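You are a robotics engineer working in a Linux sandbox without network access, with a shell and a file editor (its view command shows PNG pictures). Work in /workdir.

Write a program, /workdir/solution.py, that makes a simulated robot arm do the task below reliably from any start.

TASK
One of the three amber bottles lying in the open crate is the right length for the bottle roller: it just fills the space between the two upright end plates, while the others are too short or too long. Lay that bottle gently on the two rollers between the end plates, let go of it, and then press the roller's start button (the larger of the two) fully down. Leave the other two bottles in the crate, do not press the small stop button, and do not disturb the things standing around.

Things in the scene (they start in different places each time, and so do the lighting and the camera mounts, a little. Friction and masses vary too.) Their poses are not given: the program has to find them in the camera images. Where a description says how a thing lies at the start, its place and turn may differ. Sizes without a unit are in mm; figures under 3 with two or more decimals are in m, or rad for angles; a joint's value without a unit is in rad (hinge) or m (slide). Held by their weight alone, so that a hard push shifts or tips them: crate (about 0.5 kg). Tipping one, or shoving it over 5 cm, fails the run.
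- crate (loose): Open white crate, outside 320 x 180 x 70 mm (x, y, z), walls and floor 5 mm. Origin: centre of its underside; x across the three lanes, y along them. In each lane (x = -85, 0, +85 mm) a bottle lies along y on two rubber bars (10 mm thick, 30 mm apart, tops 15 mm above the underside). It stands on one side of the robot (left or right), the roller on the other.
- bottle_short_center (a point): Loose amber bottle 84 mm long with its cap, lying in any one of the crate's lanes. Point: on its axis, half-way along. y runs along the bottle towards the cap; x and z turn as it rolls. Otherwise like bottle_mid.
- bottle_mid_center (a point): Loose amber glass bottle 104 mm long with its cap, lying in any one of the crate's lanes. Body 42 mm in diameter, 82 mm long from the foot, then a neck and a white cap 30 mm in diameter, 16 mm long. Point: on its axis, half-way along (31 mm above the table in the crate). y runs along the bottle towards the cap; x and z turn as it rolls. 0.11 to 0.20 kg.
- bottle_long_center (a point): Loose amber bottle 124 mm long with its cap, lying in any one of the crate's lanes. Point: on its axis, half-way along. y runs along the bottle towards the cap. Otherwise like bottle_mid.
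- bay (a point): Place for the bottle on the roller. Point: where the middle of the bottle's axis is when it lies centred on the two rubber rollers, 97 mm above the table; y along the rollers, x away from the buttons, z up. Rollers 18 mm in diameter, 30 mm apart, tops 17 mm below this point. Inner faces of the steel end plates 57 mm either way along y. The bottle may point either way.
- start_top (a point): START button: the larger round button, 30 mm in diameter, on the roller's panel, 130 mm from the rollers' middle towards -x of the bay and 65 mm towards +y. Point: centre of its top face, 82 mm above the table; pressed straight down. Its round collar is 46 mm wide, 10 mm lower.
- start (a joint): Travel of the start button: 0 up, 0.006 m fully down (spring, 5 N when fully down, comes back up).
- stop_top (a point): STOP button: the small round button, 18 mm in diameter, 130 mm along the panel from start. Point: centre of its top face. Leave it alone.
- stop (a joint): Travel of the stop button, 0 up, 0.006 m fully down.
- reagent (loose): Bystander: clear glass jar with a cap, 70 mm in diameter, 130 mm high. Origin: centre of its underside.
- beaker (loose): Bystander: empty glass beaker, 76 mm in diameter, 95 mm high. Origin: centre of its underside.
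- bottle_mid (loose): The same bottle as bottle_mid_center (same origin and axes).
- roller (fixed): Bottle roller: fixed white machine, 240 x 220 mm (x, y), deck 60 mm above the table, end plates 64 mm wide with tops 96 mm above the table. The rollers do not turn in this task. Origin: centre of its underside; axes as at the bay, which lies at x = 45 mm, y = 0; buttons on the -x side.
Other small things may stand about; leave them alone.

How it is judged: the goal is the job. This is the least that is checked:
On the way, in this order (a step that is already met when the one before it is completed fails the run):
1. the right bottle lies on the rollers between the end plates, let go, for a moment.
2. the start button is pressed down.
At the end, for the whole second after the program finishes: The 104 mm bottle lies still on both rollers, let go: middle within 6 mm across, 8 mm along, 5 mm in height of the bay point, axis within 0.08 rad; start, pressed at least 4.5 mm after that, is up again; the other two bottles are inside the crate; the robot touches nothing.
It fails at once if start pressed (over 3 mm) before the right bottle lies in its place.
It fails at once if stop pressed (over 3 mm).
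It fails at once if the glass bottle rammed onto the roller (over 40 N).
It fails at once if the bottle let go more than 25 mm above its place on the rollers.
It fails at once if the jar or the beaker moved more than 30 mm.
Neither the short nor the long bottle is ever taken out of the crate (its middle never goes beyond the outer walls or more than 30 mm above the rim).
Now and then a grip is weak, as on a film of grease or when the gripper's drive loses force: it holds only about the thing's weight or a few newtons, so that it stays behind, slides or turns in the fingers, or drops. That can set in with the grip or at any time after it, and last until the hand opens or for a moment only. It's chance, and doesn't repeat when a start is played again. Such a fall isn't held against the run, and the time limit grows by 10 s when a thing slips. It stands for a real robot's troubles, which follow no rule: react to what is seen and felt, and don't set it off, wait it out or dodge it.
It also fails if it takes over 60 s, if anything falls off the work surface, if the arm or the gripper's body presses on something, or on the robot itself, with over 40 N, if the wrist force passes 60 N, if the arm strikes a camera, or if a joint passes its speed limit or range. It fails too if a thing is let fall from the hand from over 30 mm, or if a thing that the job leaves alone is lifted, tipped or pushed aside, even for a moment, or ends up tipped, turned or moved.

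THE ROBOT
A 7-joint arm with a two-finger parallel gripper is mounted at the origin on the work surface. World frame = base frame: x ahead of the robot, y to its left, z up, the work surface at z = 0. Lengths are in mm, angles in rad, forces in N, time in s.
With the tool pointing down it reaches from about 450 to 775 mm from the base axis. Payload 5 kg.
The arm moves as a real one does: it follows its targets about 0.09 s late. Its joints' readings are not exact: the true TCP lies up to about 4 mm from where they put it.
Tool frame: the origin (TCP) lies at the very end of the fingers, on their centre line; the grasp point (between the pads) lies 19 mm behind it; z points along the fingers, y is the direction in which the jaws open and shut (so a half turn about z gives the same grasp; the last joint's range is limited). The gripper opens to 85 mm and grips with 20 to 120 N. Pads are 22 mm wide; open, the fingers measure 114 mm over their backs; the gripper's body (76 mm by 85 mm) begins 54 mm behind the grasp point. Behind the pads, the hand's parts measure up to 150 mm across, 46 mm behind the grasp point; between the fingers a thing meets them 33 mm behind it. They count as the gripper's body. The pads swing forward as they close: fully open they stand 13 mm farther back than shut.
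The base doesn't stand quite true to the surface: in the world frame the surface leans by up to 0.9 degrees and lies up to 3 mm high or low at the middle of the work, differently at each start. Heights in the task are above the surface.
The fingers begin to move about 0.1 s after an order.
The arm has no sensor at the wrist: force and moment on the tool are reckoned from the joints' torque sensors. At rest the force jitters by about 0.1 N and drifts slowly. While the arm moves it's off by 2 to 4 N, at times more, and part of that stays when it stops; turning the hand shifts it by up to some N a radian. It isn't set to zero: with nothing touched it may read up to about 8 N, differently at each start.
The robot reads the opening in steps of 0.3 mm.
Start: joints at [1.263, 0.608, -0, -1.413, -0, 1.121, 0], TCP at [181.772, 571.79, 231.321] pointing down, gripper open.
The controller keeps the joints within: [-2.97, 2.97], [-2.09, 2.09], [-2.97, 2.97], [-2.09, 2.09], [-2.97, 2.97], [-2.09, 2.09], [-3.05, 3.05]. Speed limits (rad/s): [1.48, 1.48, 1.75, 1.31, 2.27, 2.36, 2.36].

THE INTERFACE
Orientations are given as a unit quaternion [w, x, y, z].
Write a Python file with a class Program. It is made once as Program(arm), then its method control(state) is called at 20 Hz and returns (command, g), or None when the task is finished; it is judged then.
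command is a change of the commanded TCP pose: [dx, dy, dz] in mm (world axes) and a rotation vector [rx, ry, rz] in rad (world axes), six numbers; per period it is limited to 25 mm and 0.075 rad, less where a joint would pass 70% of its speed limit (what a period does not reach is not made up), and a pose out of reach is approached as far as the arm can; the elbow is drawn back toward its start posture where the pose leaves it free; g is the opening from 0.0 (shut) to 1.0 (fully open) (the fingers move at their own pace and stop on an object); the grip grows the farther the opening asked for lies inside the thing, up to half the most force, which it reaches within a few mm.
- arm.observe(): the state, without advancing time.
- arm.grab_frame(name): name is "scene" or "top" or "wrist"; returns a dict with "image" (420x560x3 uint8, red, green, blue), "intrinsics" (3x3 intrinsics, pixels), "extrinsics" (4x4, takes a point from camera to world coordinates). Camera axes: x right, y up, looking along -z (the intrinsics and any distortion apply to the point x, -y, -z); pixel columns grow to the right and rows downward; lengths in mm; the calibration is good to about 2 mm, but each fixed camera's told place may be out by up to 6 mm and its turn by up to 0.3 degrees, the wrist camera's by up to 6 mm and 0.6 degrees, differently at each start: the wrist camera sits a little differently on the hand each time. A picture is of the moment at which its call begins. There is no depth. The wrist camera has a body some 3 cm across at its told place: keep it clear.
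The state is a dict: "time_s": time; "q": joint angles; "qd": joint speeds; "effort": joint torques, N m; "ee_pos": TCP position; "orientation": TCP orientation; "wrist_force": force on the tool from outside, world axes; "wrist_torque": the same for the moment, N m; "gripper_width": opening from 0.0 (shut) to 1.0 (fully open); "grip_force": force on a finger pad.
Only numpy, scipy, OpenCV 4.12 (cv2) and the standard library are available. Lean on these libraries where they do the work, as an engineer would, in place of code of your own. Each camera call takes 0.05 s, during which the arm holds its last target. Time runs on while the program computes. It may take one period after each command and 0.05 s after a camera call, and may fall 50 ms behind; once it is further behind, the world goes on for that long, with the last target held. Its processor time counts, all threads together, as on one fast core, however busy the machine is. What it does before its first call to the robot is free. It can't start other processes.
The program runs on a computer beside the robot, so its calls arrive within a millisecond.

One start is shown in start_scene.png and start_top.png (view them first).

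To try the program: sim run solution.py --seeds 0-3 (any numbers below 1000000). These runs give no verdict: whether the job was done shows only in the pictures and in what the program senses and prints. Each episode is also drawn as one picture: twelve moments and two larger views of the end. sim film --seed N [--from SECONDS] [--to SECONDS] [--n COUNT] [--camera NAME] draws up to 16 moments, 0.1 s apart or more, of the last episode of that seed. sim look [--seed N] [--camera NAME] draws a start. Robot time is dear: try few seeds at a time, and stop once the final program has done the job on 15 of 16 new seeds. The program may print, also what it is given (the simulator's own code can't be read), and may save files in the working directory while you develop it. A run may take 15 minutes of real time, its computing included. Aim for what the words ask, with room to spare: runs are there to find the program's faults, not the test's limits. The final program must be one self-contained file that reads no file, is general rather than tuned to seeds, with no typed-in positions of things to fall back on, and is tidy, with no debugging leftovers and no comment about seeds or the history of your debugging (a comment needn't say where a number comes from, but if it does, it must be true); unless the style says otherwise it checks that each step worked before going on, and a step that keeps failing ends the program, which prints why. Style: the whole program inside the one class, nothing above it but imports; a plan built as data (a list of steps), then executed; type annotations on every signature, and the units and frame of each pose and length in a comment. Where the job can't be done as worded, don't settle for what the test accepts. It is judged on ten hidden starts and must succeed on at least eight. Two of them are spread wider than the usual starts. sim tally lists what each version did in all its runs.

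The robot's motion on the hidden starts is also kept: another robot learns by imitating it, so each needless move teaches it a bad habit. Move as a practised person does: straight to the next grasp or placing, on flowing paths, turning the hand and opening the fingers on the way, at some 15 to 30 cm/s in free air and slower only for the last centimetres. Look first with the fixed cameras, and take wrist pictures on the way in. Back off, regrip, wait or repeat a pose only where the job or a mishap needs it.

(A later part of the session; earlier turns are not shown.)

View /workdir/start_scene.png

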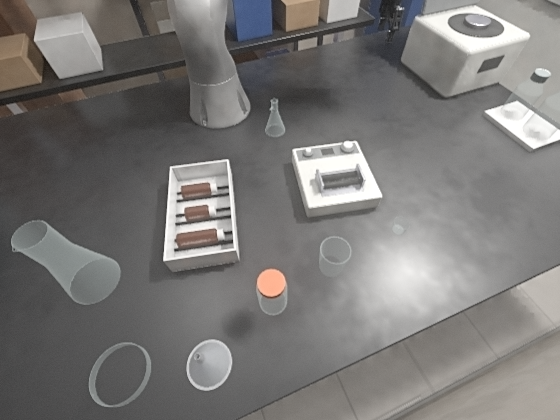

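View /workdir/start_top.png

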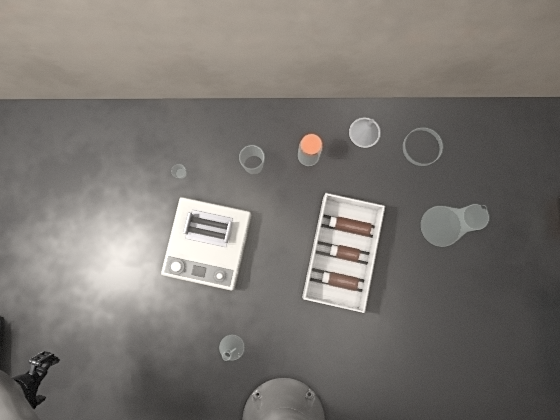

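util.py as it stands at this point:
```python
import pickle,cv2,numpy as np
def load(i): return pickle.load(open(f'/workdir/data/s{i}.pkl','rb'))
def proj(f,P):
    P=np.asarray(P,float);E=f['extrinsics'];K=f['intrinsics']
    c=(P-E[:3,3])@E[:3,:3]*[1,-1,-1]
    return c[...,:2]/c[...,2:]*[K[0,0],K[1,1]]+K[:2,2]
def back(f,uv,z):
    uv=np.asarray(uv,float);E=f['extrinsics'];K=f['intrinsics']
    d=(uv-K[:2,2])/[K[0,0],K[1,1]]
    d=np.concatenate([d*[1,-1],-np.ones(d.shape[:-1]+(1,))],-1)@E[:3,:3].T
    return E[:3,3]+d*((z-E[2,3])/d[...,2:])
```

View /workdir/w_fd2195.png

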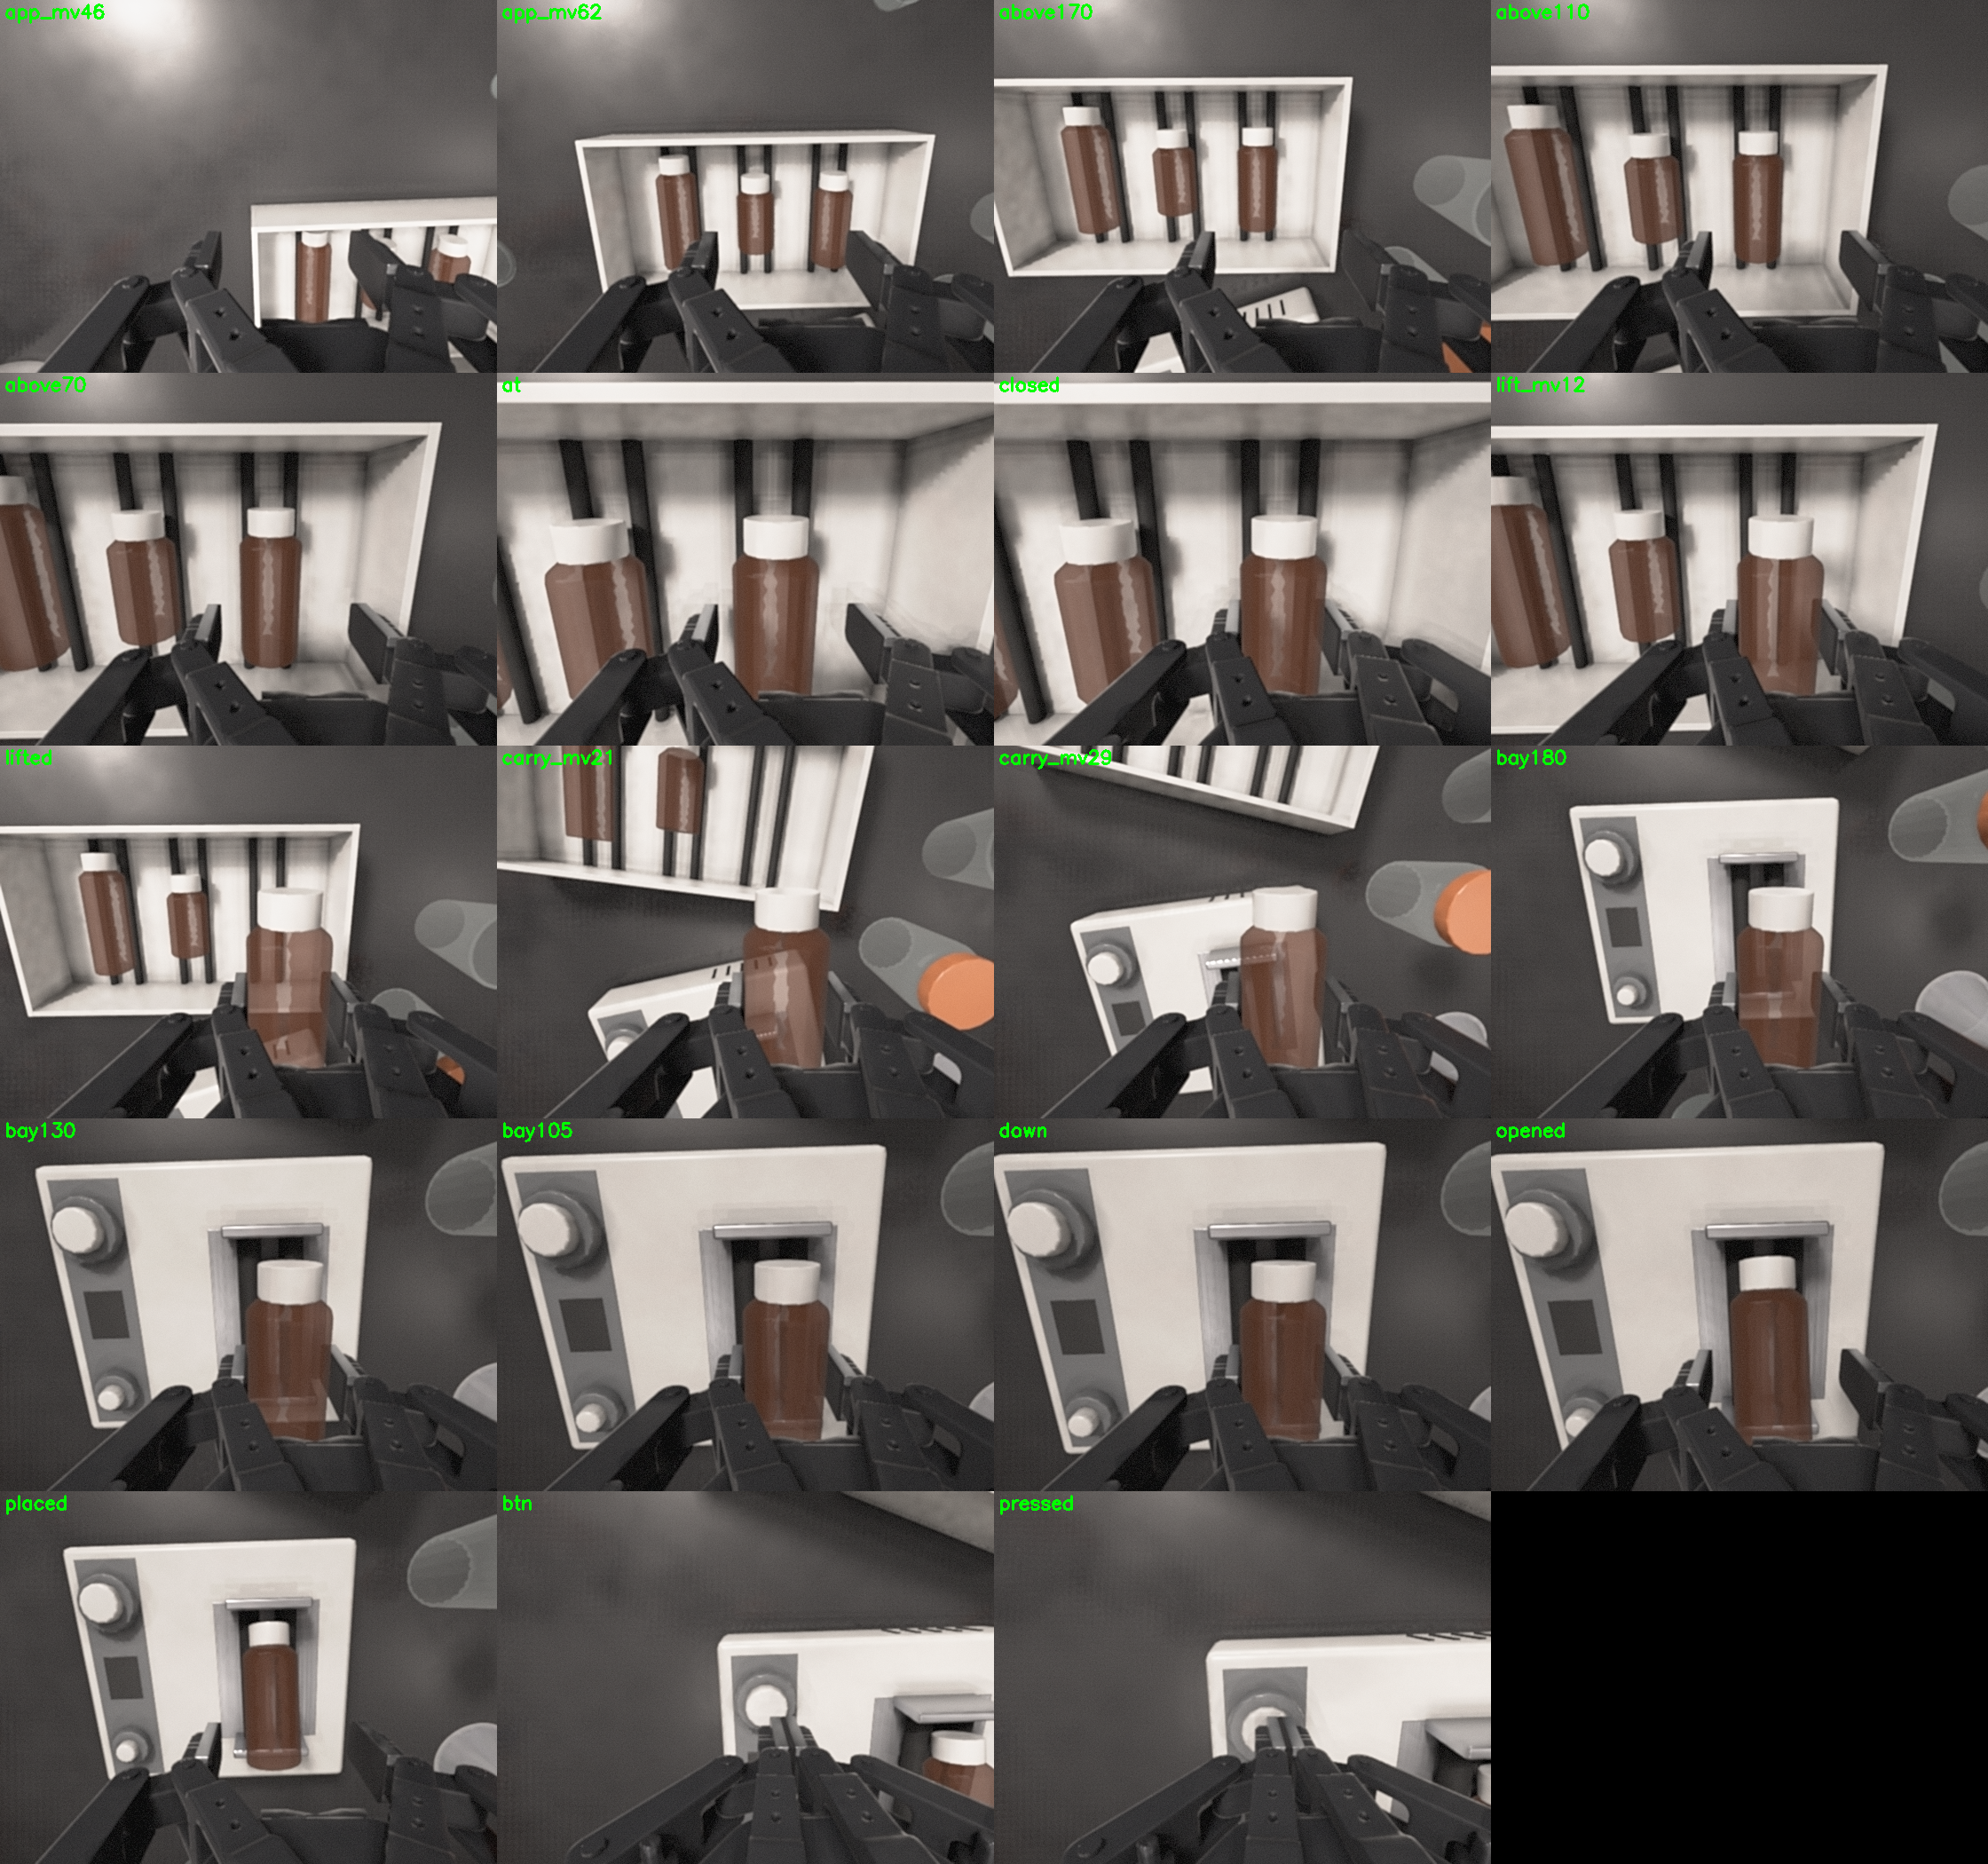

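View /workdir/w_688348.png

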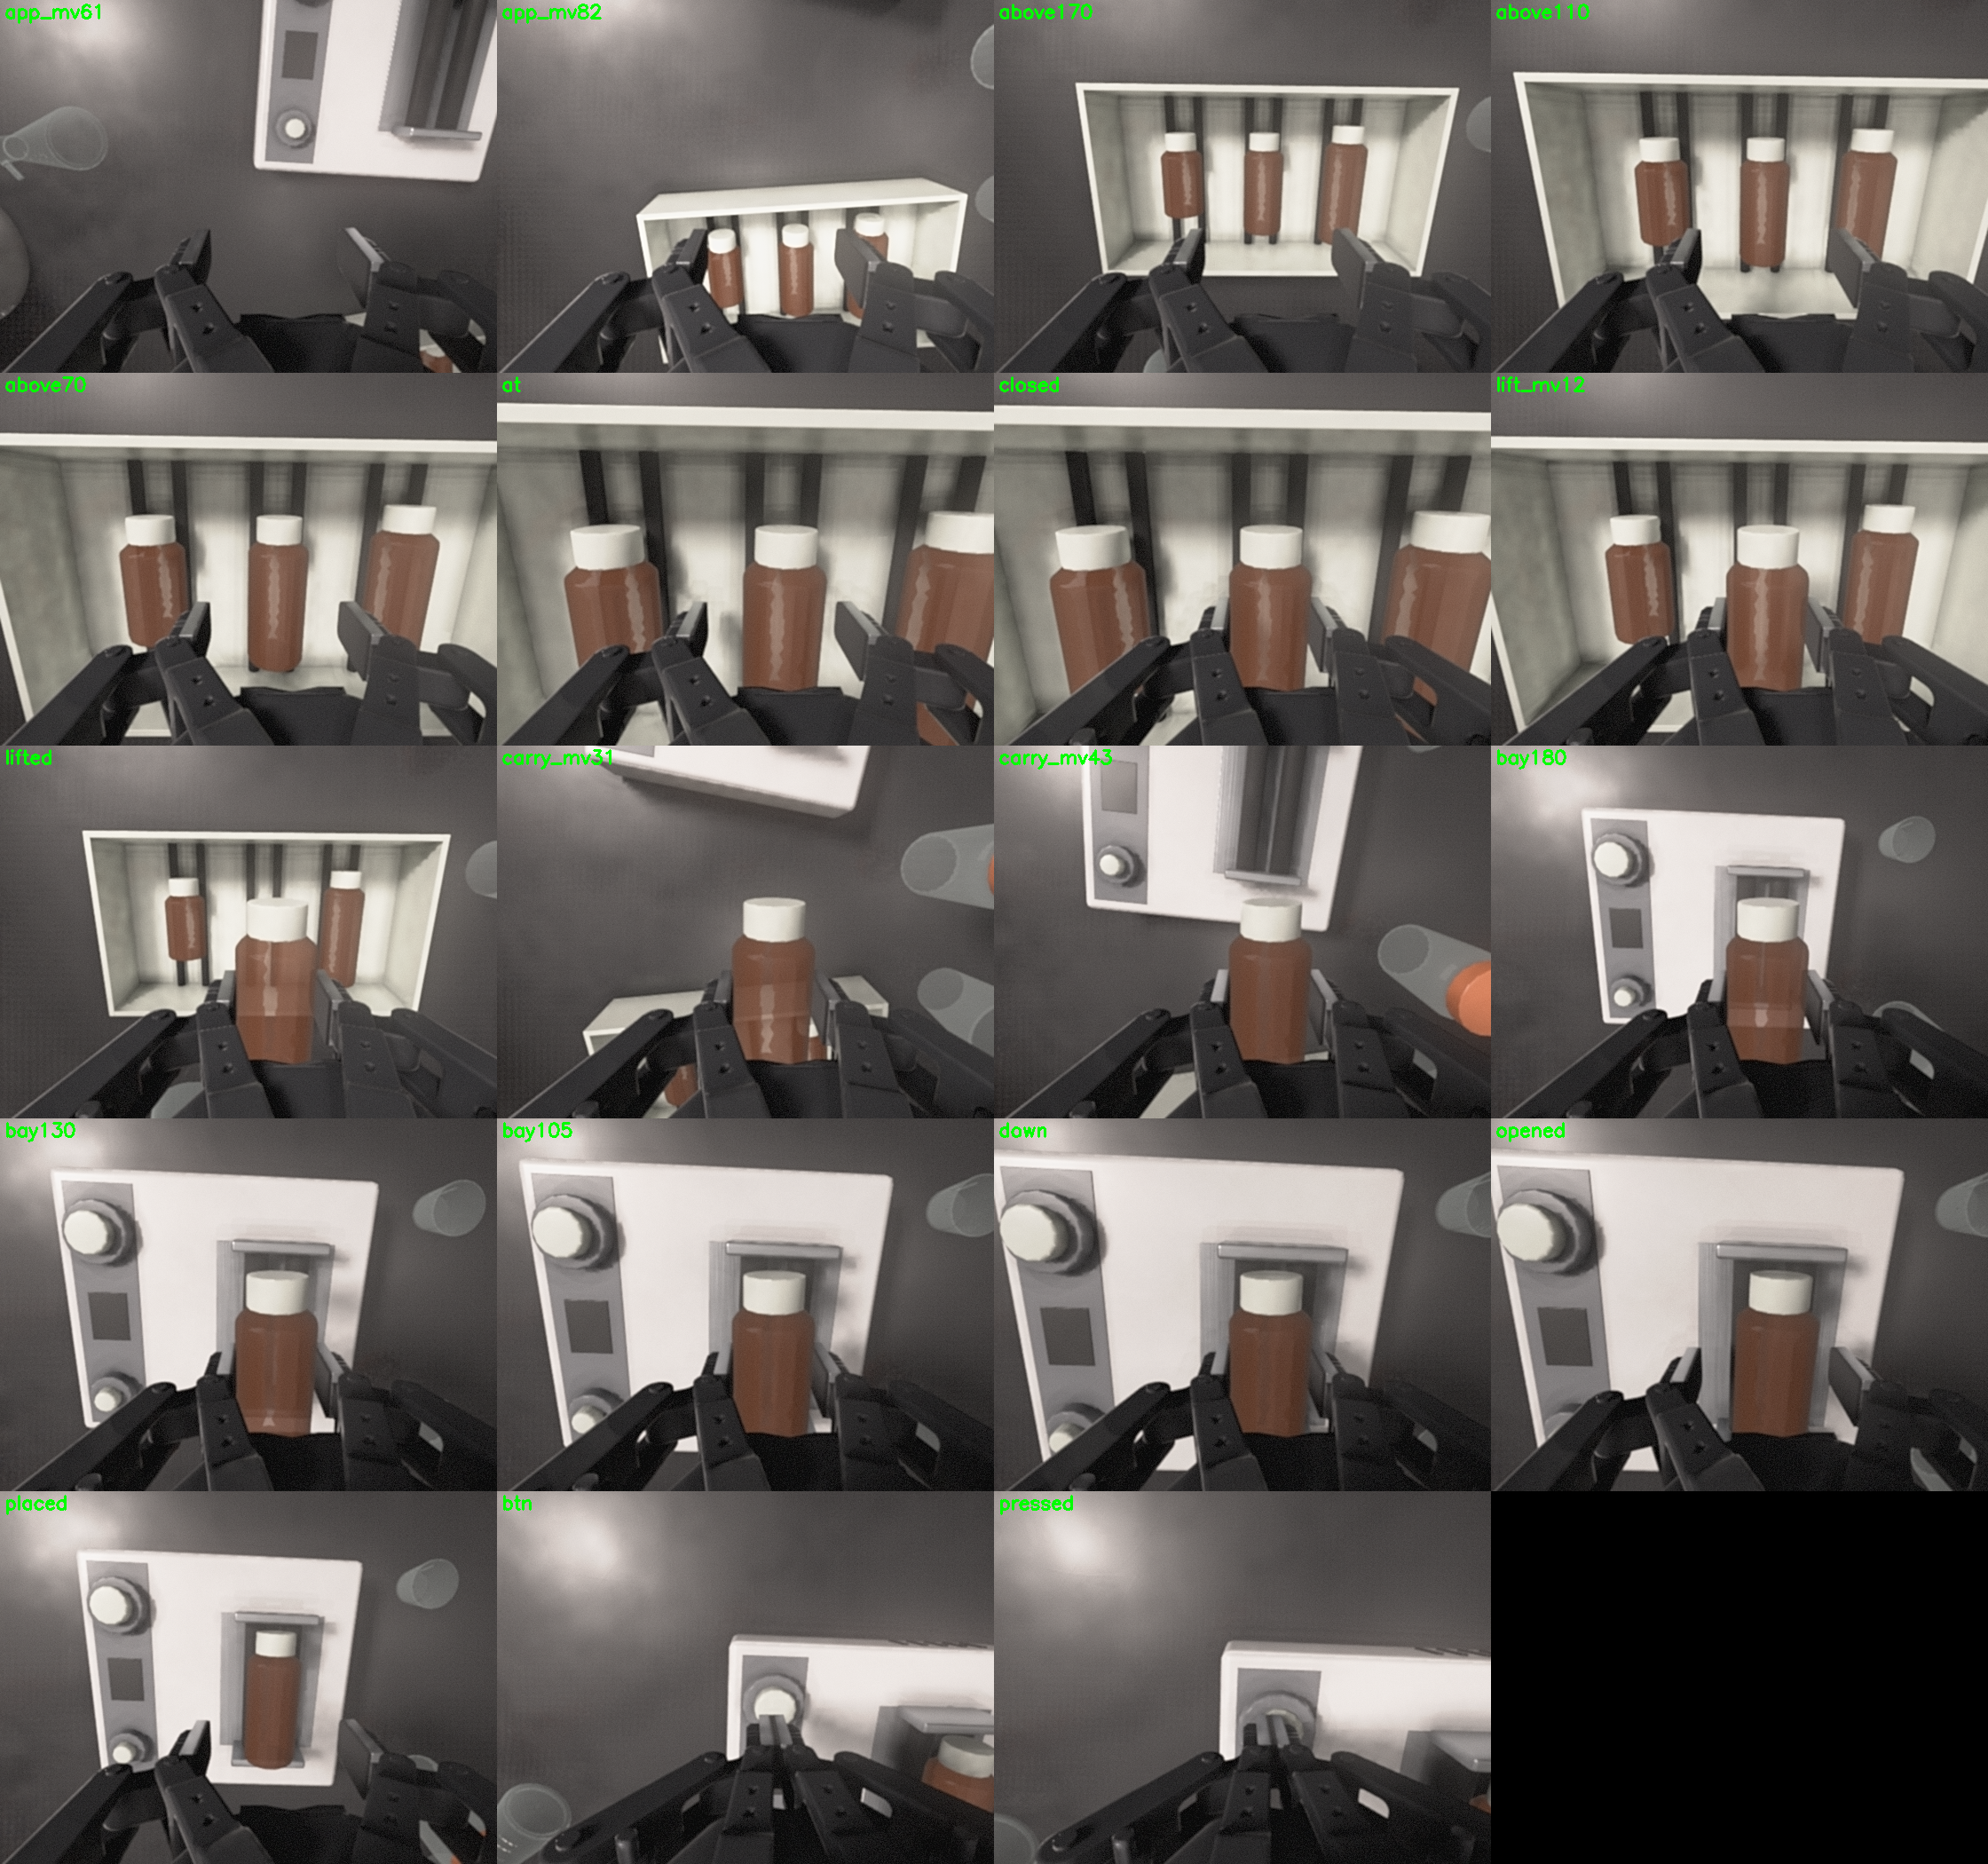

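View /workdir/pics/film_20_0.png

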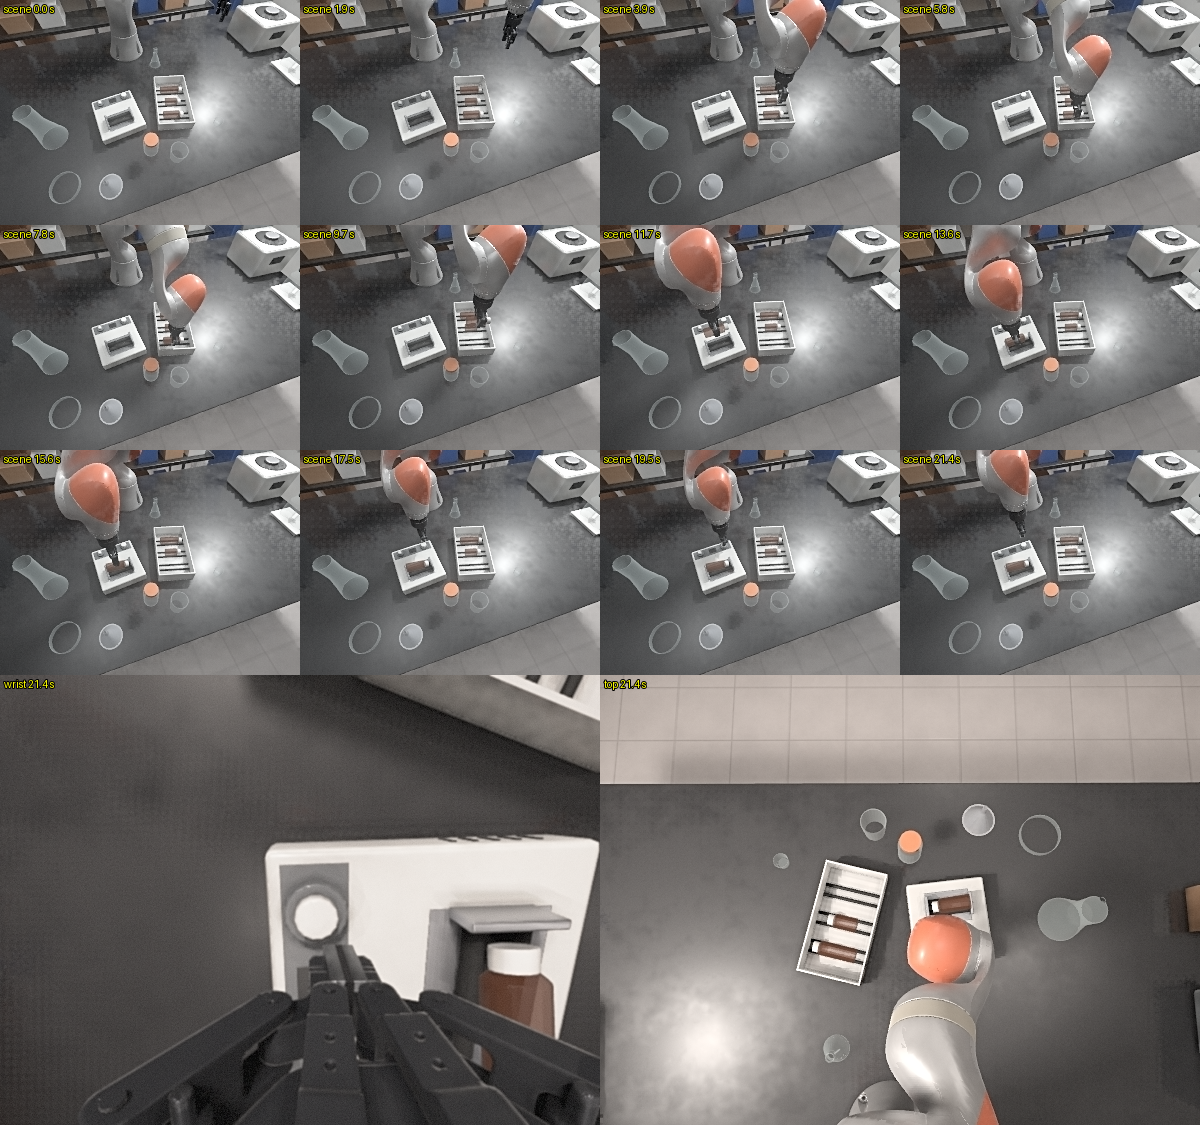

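```bash
cd /workdir; cat >> util.py <<'E'
def ex(h):
    log,pics=pickle.load(open(f'/workdir/data/e_{h}.pkl','rb'))
    return log,{(t if c=='wrist' else t+'_'+c):(f,s) for t,c,f,s in pics}
E
python3 - <<'E'
from util import *
_,A=ex('fd2195');_,B=ex('688348')
rows=[]
for f in (A['above70'][0],B['above70'][0],A['bay130'][0]):
    im=f['image'][130:370,200:460];x=im.astype(np.float32);c=x[...,0]-.5*(x[...,1]+x[...,2])
    rows.append(np.vstack([im[:,:,::-1],cv2.cvtColor(np.clip(c*4,0,255).astype(np.uint8),8)]))
cv2.imwrite('z.png',cv2.resize(np.hstack(rows),None,fx=2.8,fy=2.8,interpolation=cv2.INTER_CUBIC))
cv2.imwrite('o.png',np.hstack([cv2.resize(f['image'][20:370,20:450,::-1],None,fx=2.5,fy=2.5,interpolation=cv2.INTER_CUBIC) for f in (A['bay130'][0],B['placed'][0])]))
E
```

View /workdir/z.png

View /workdir/o.png

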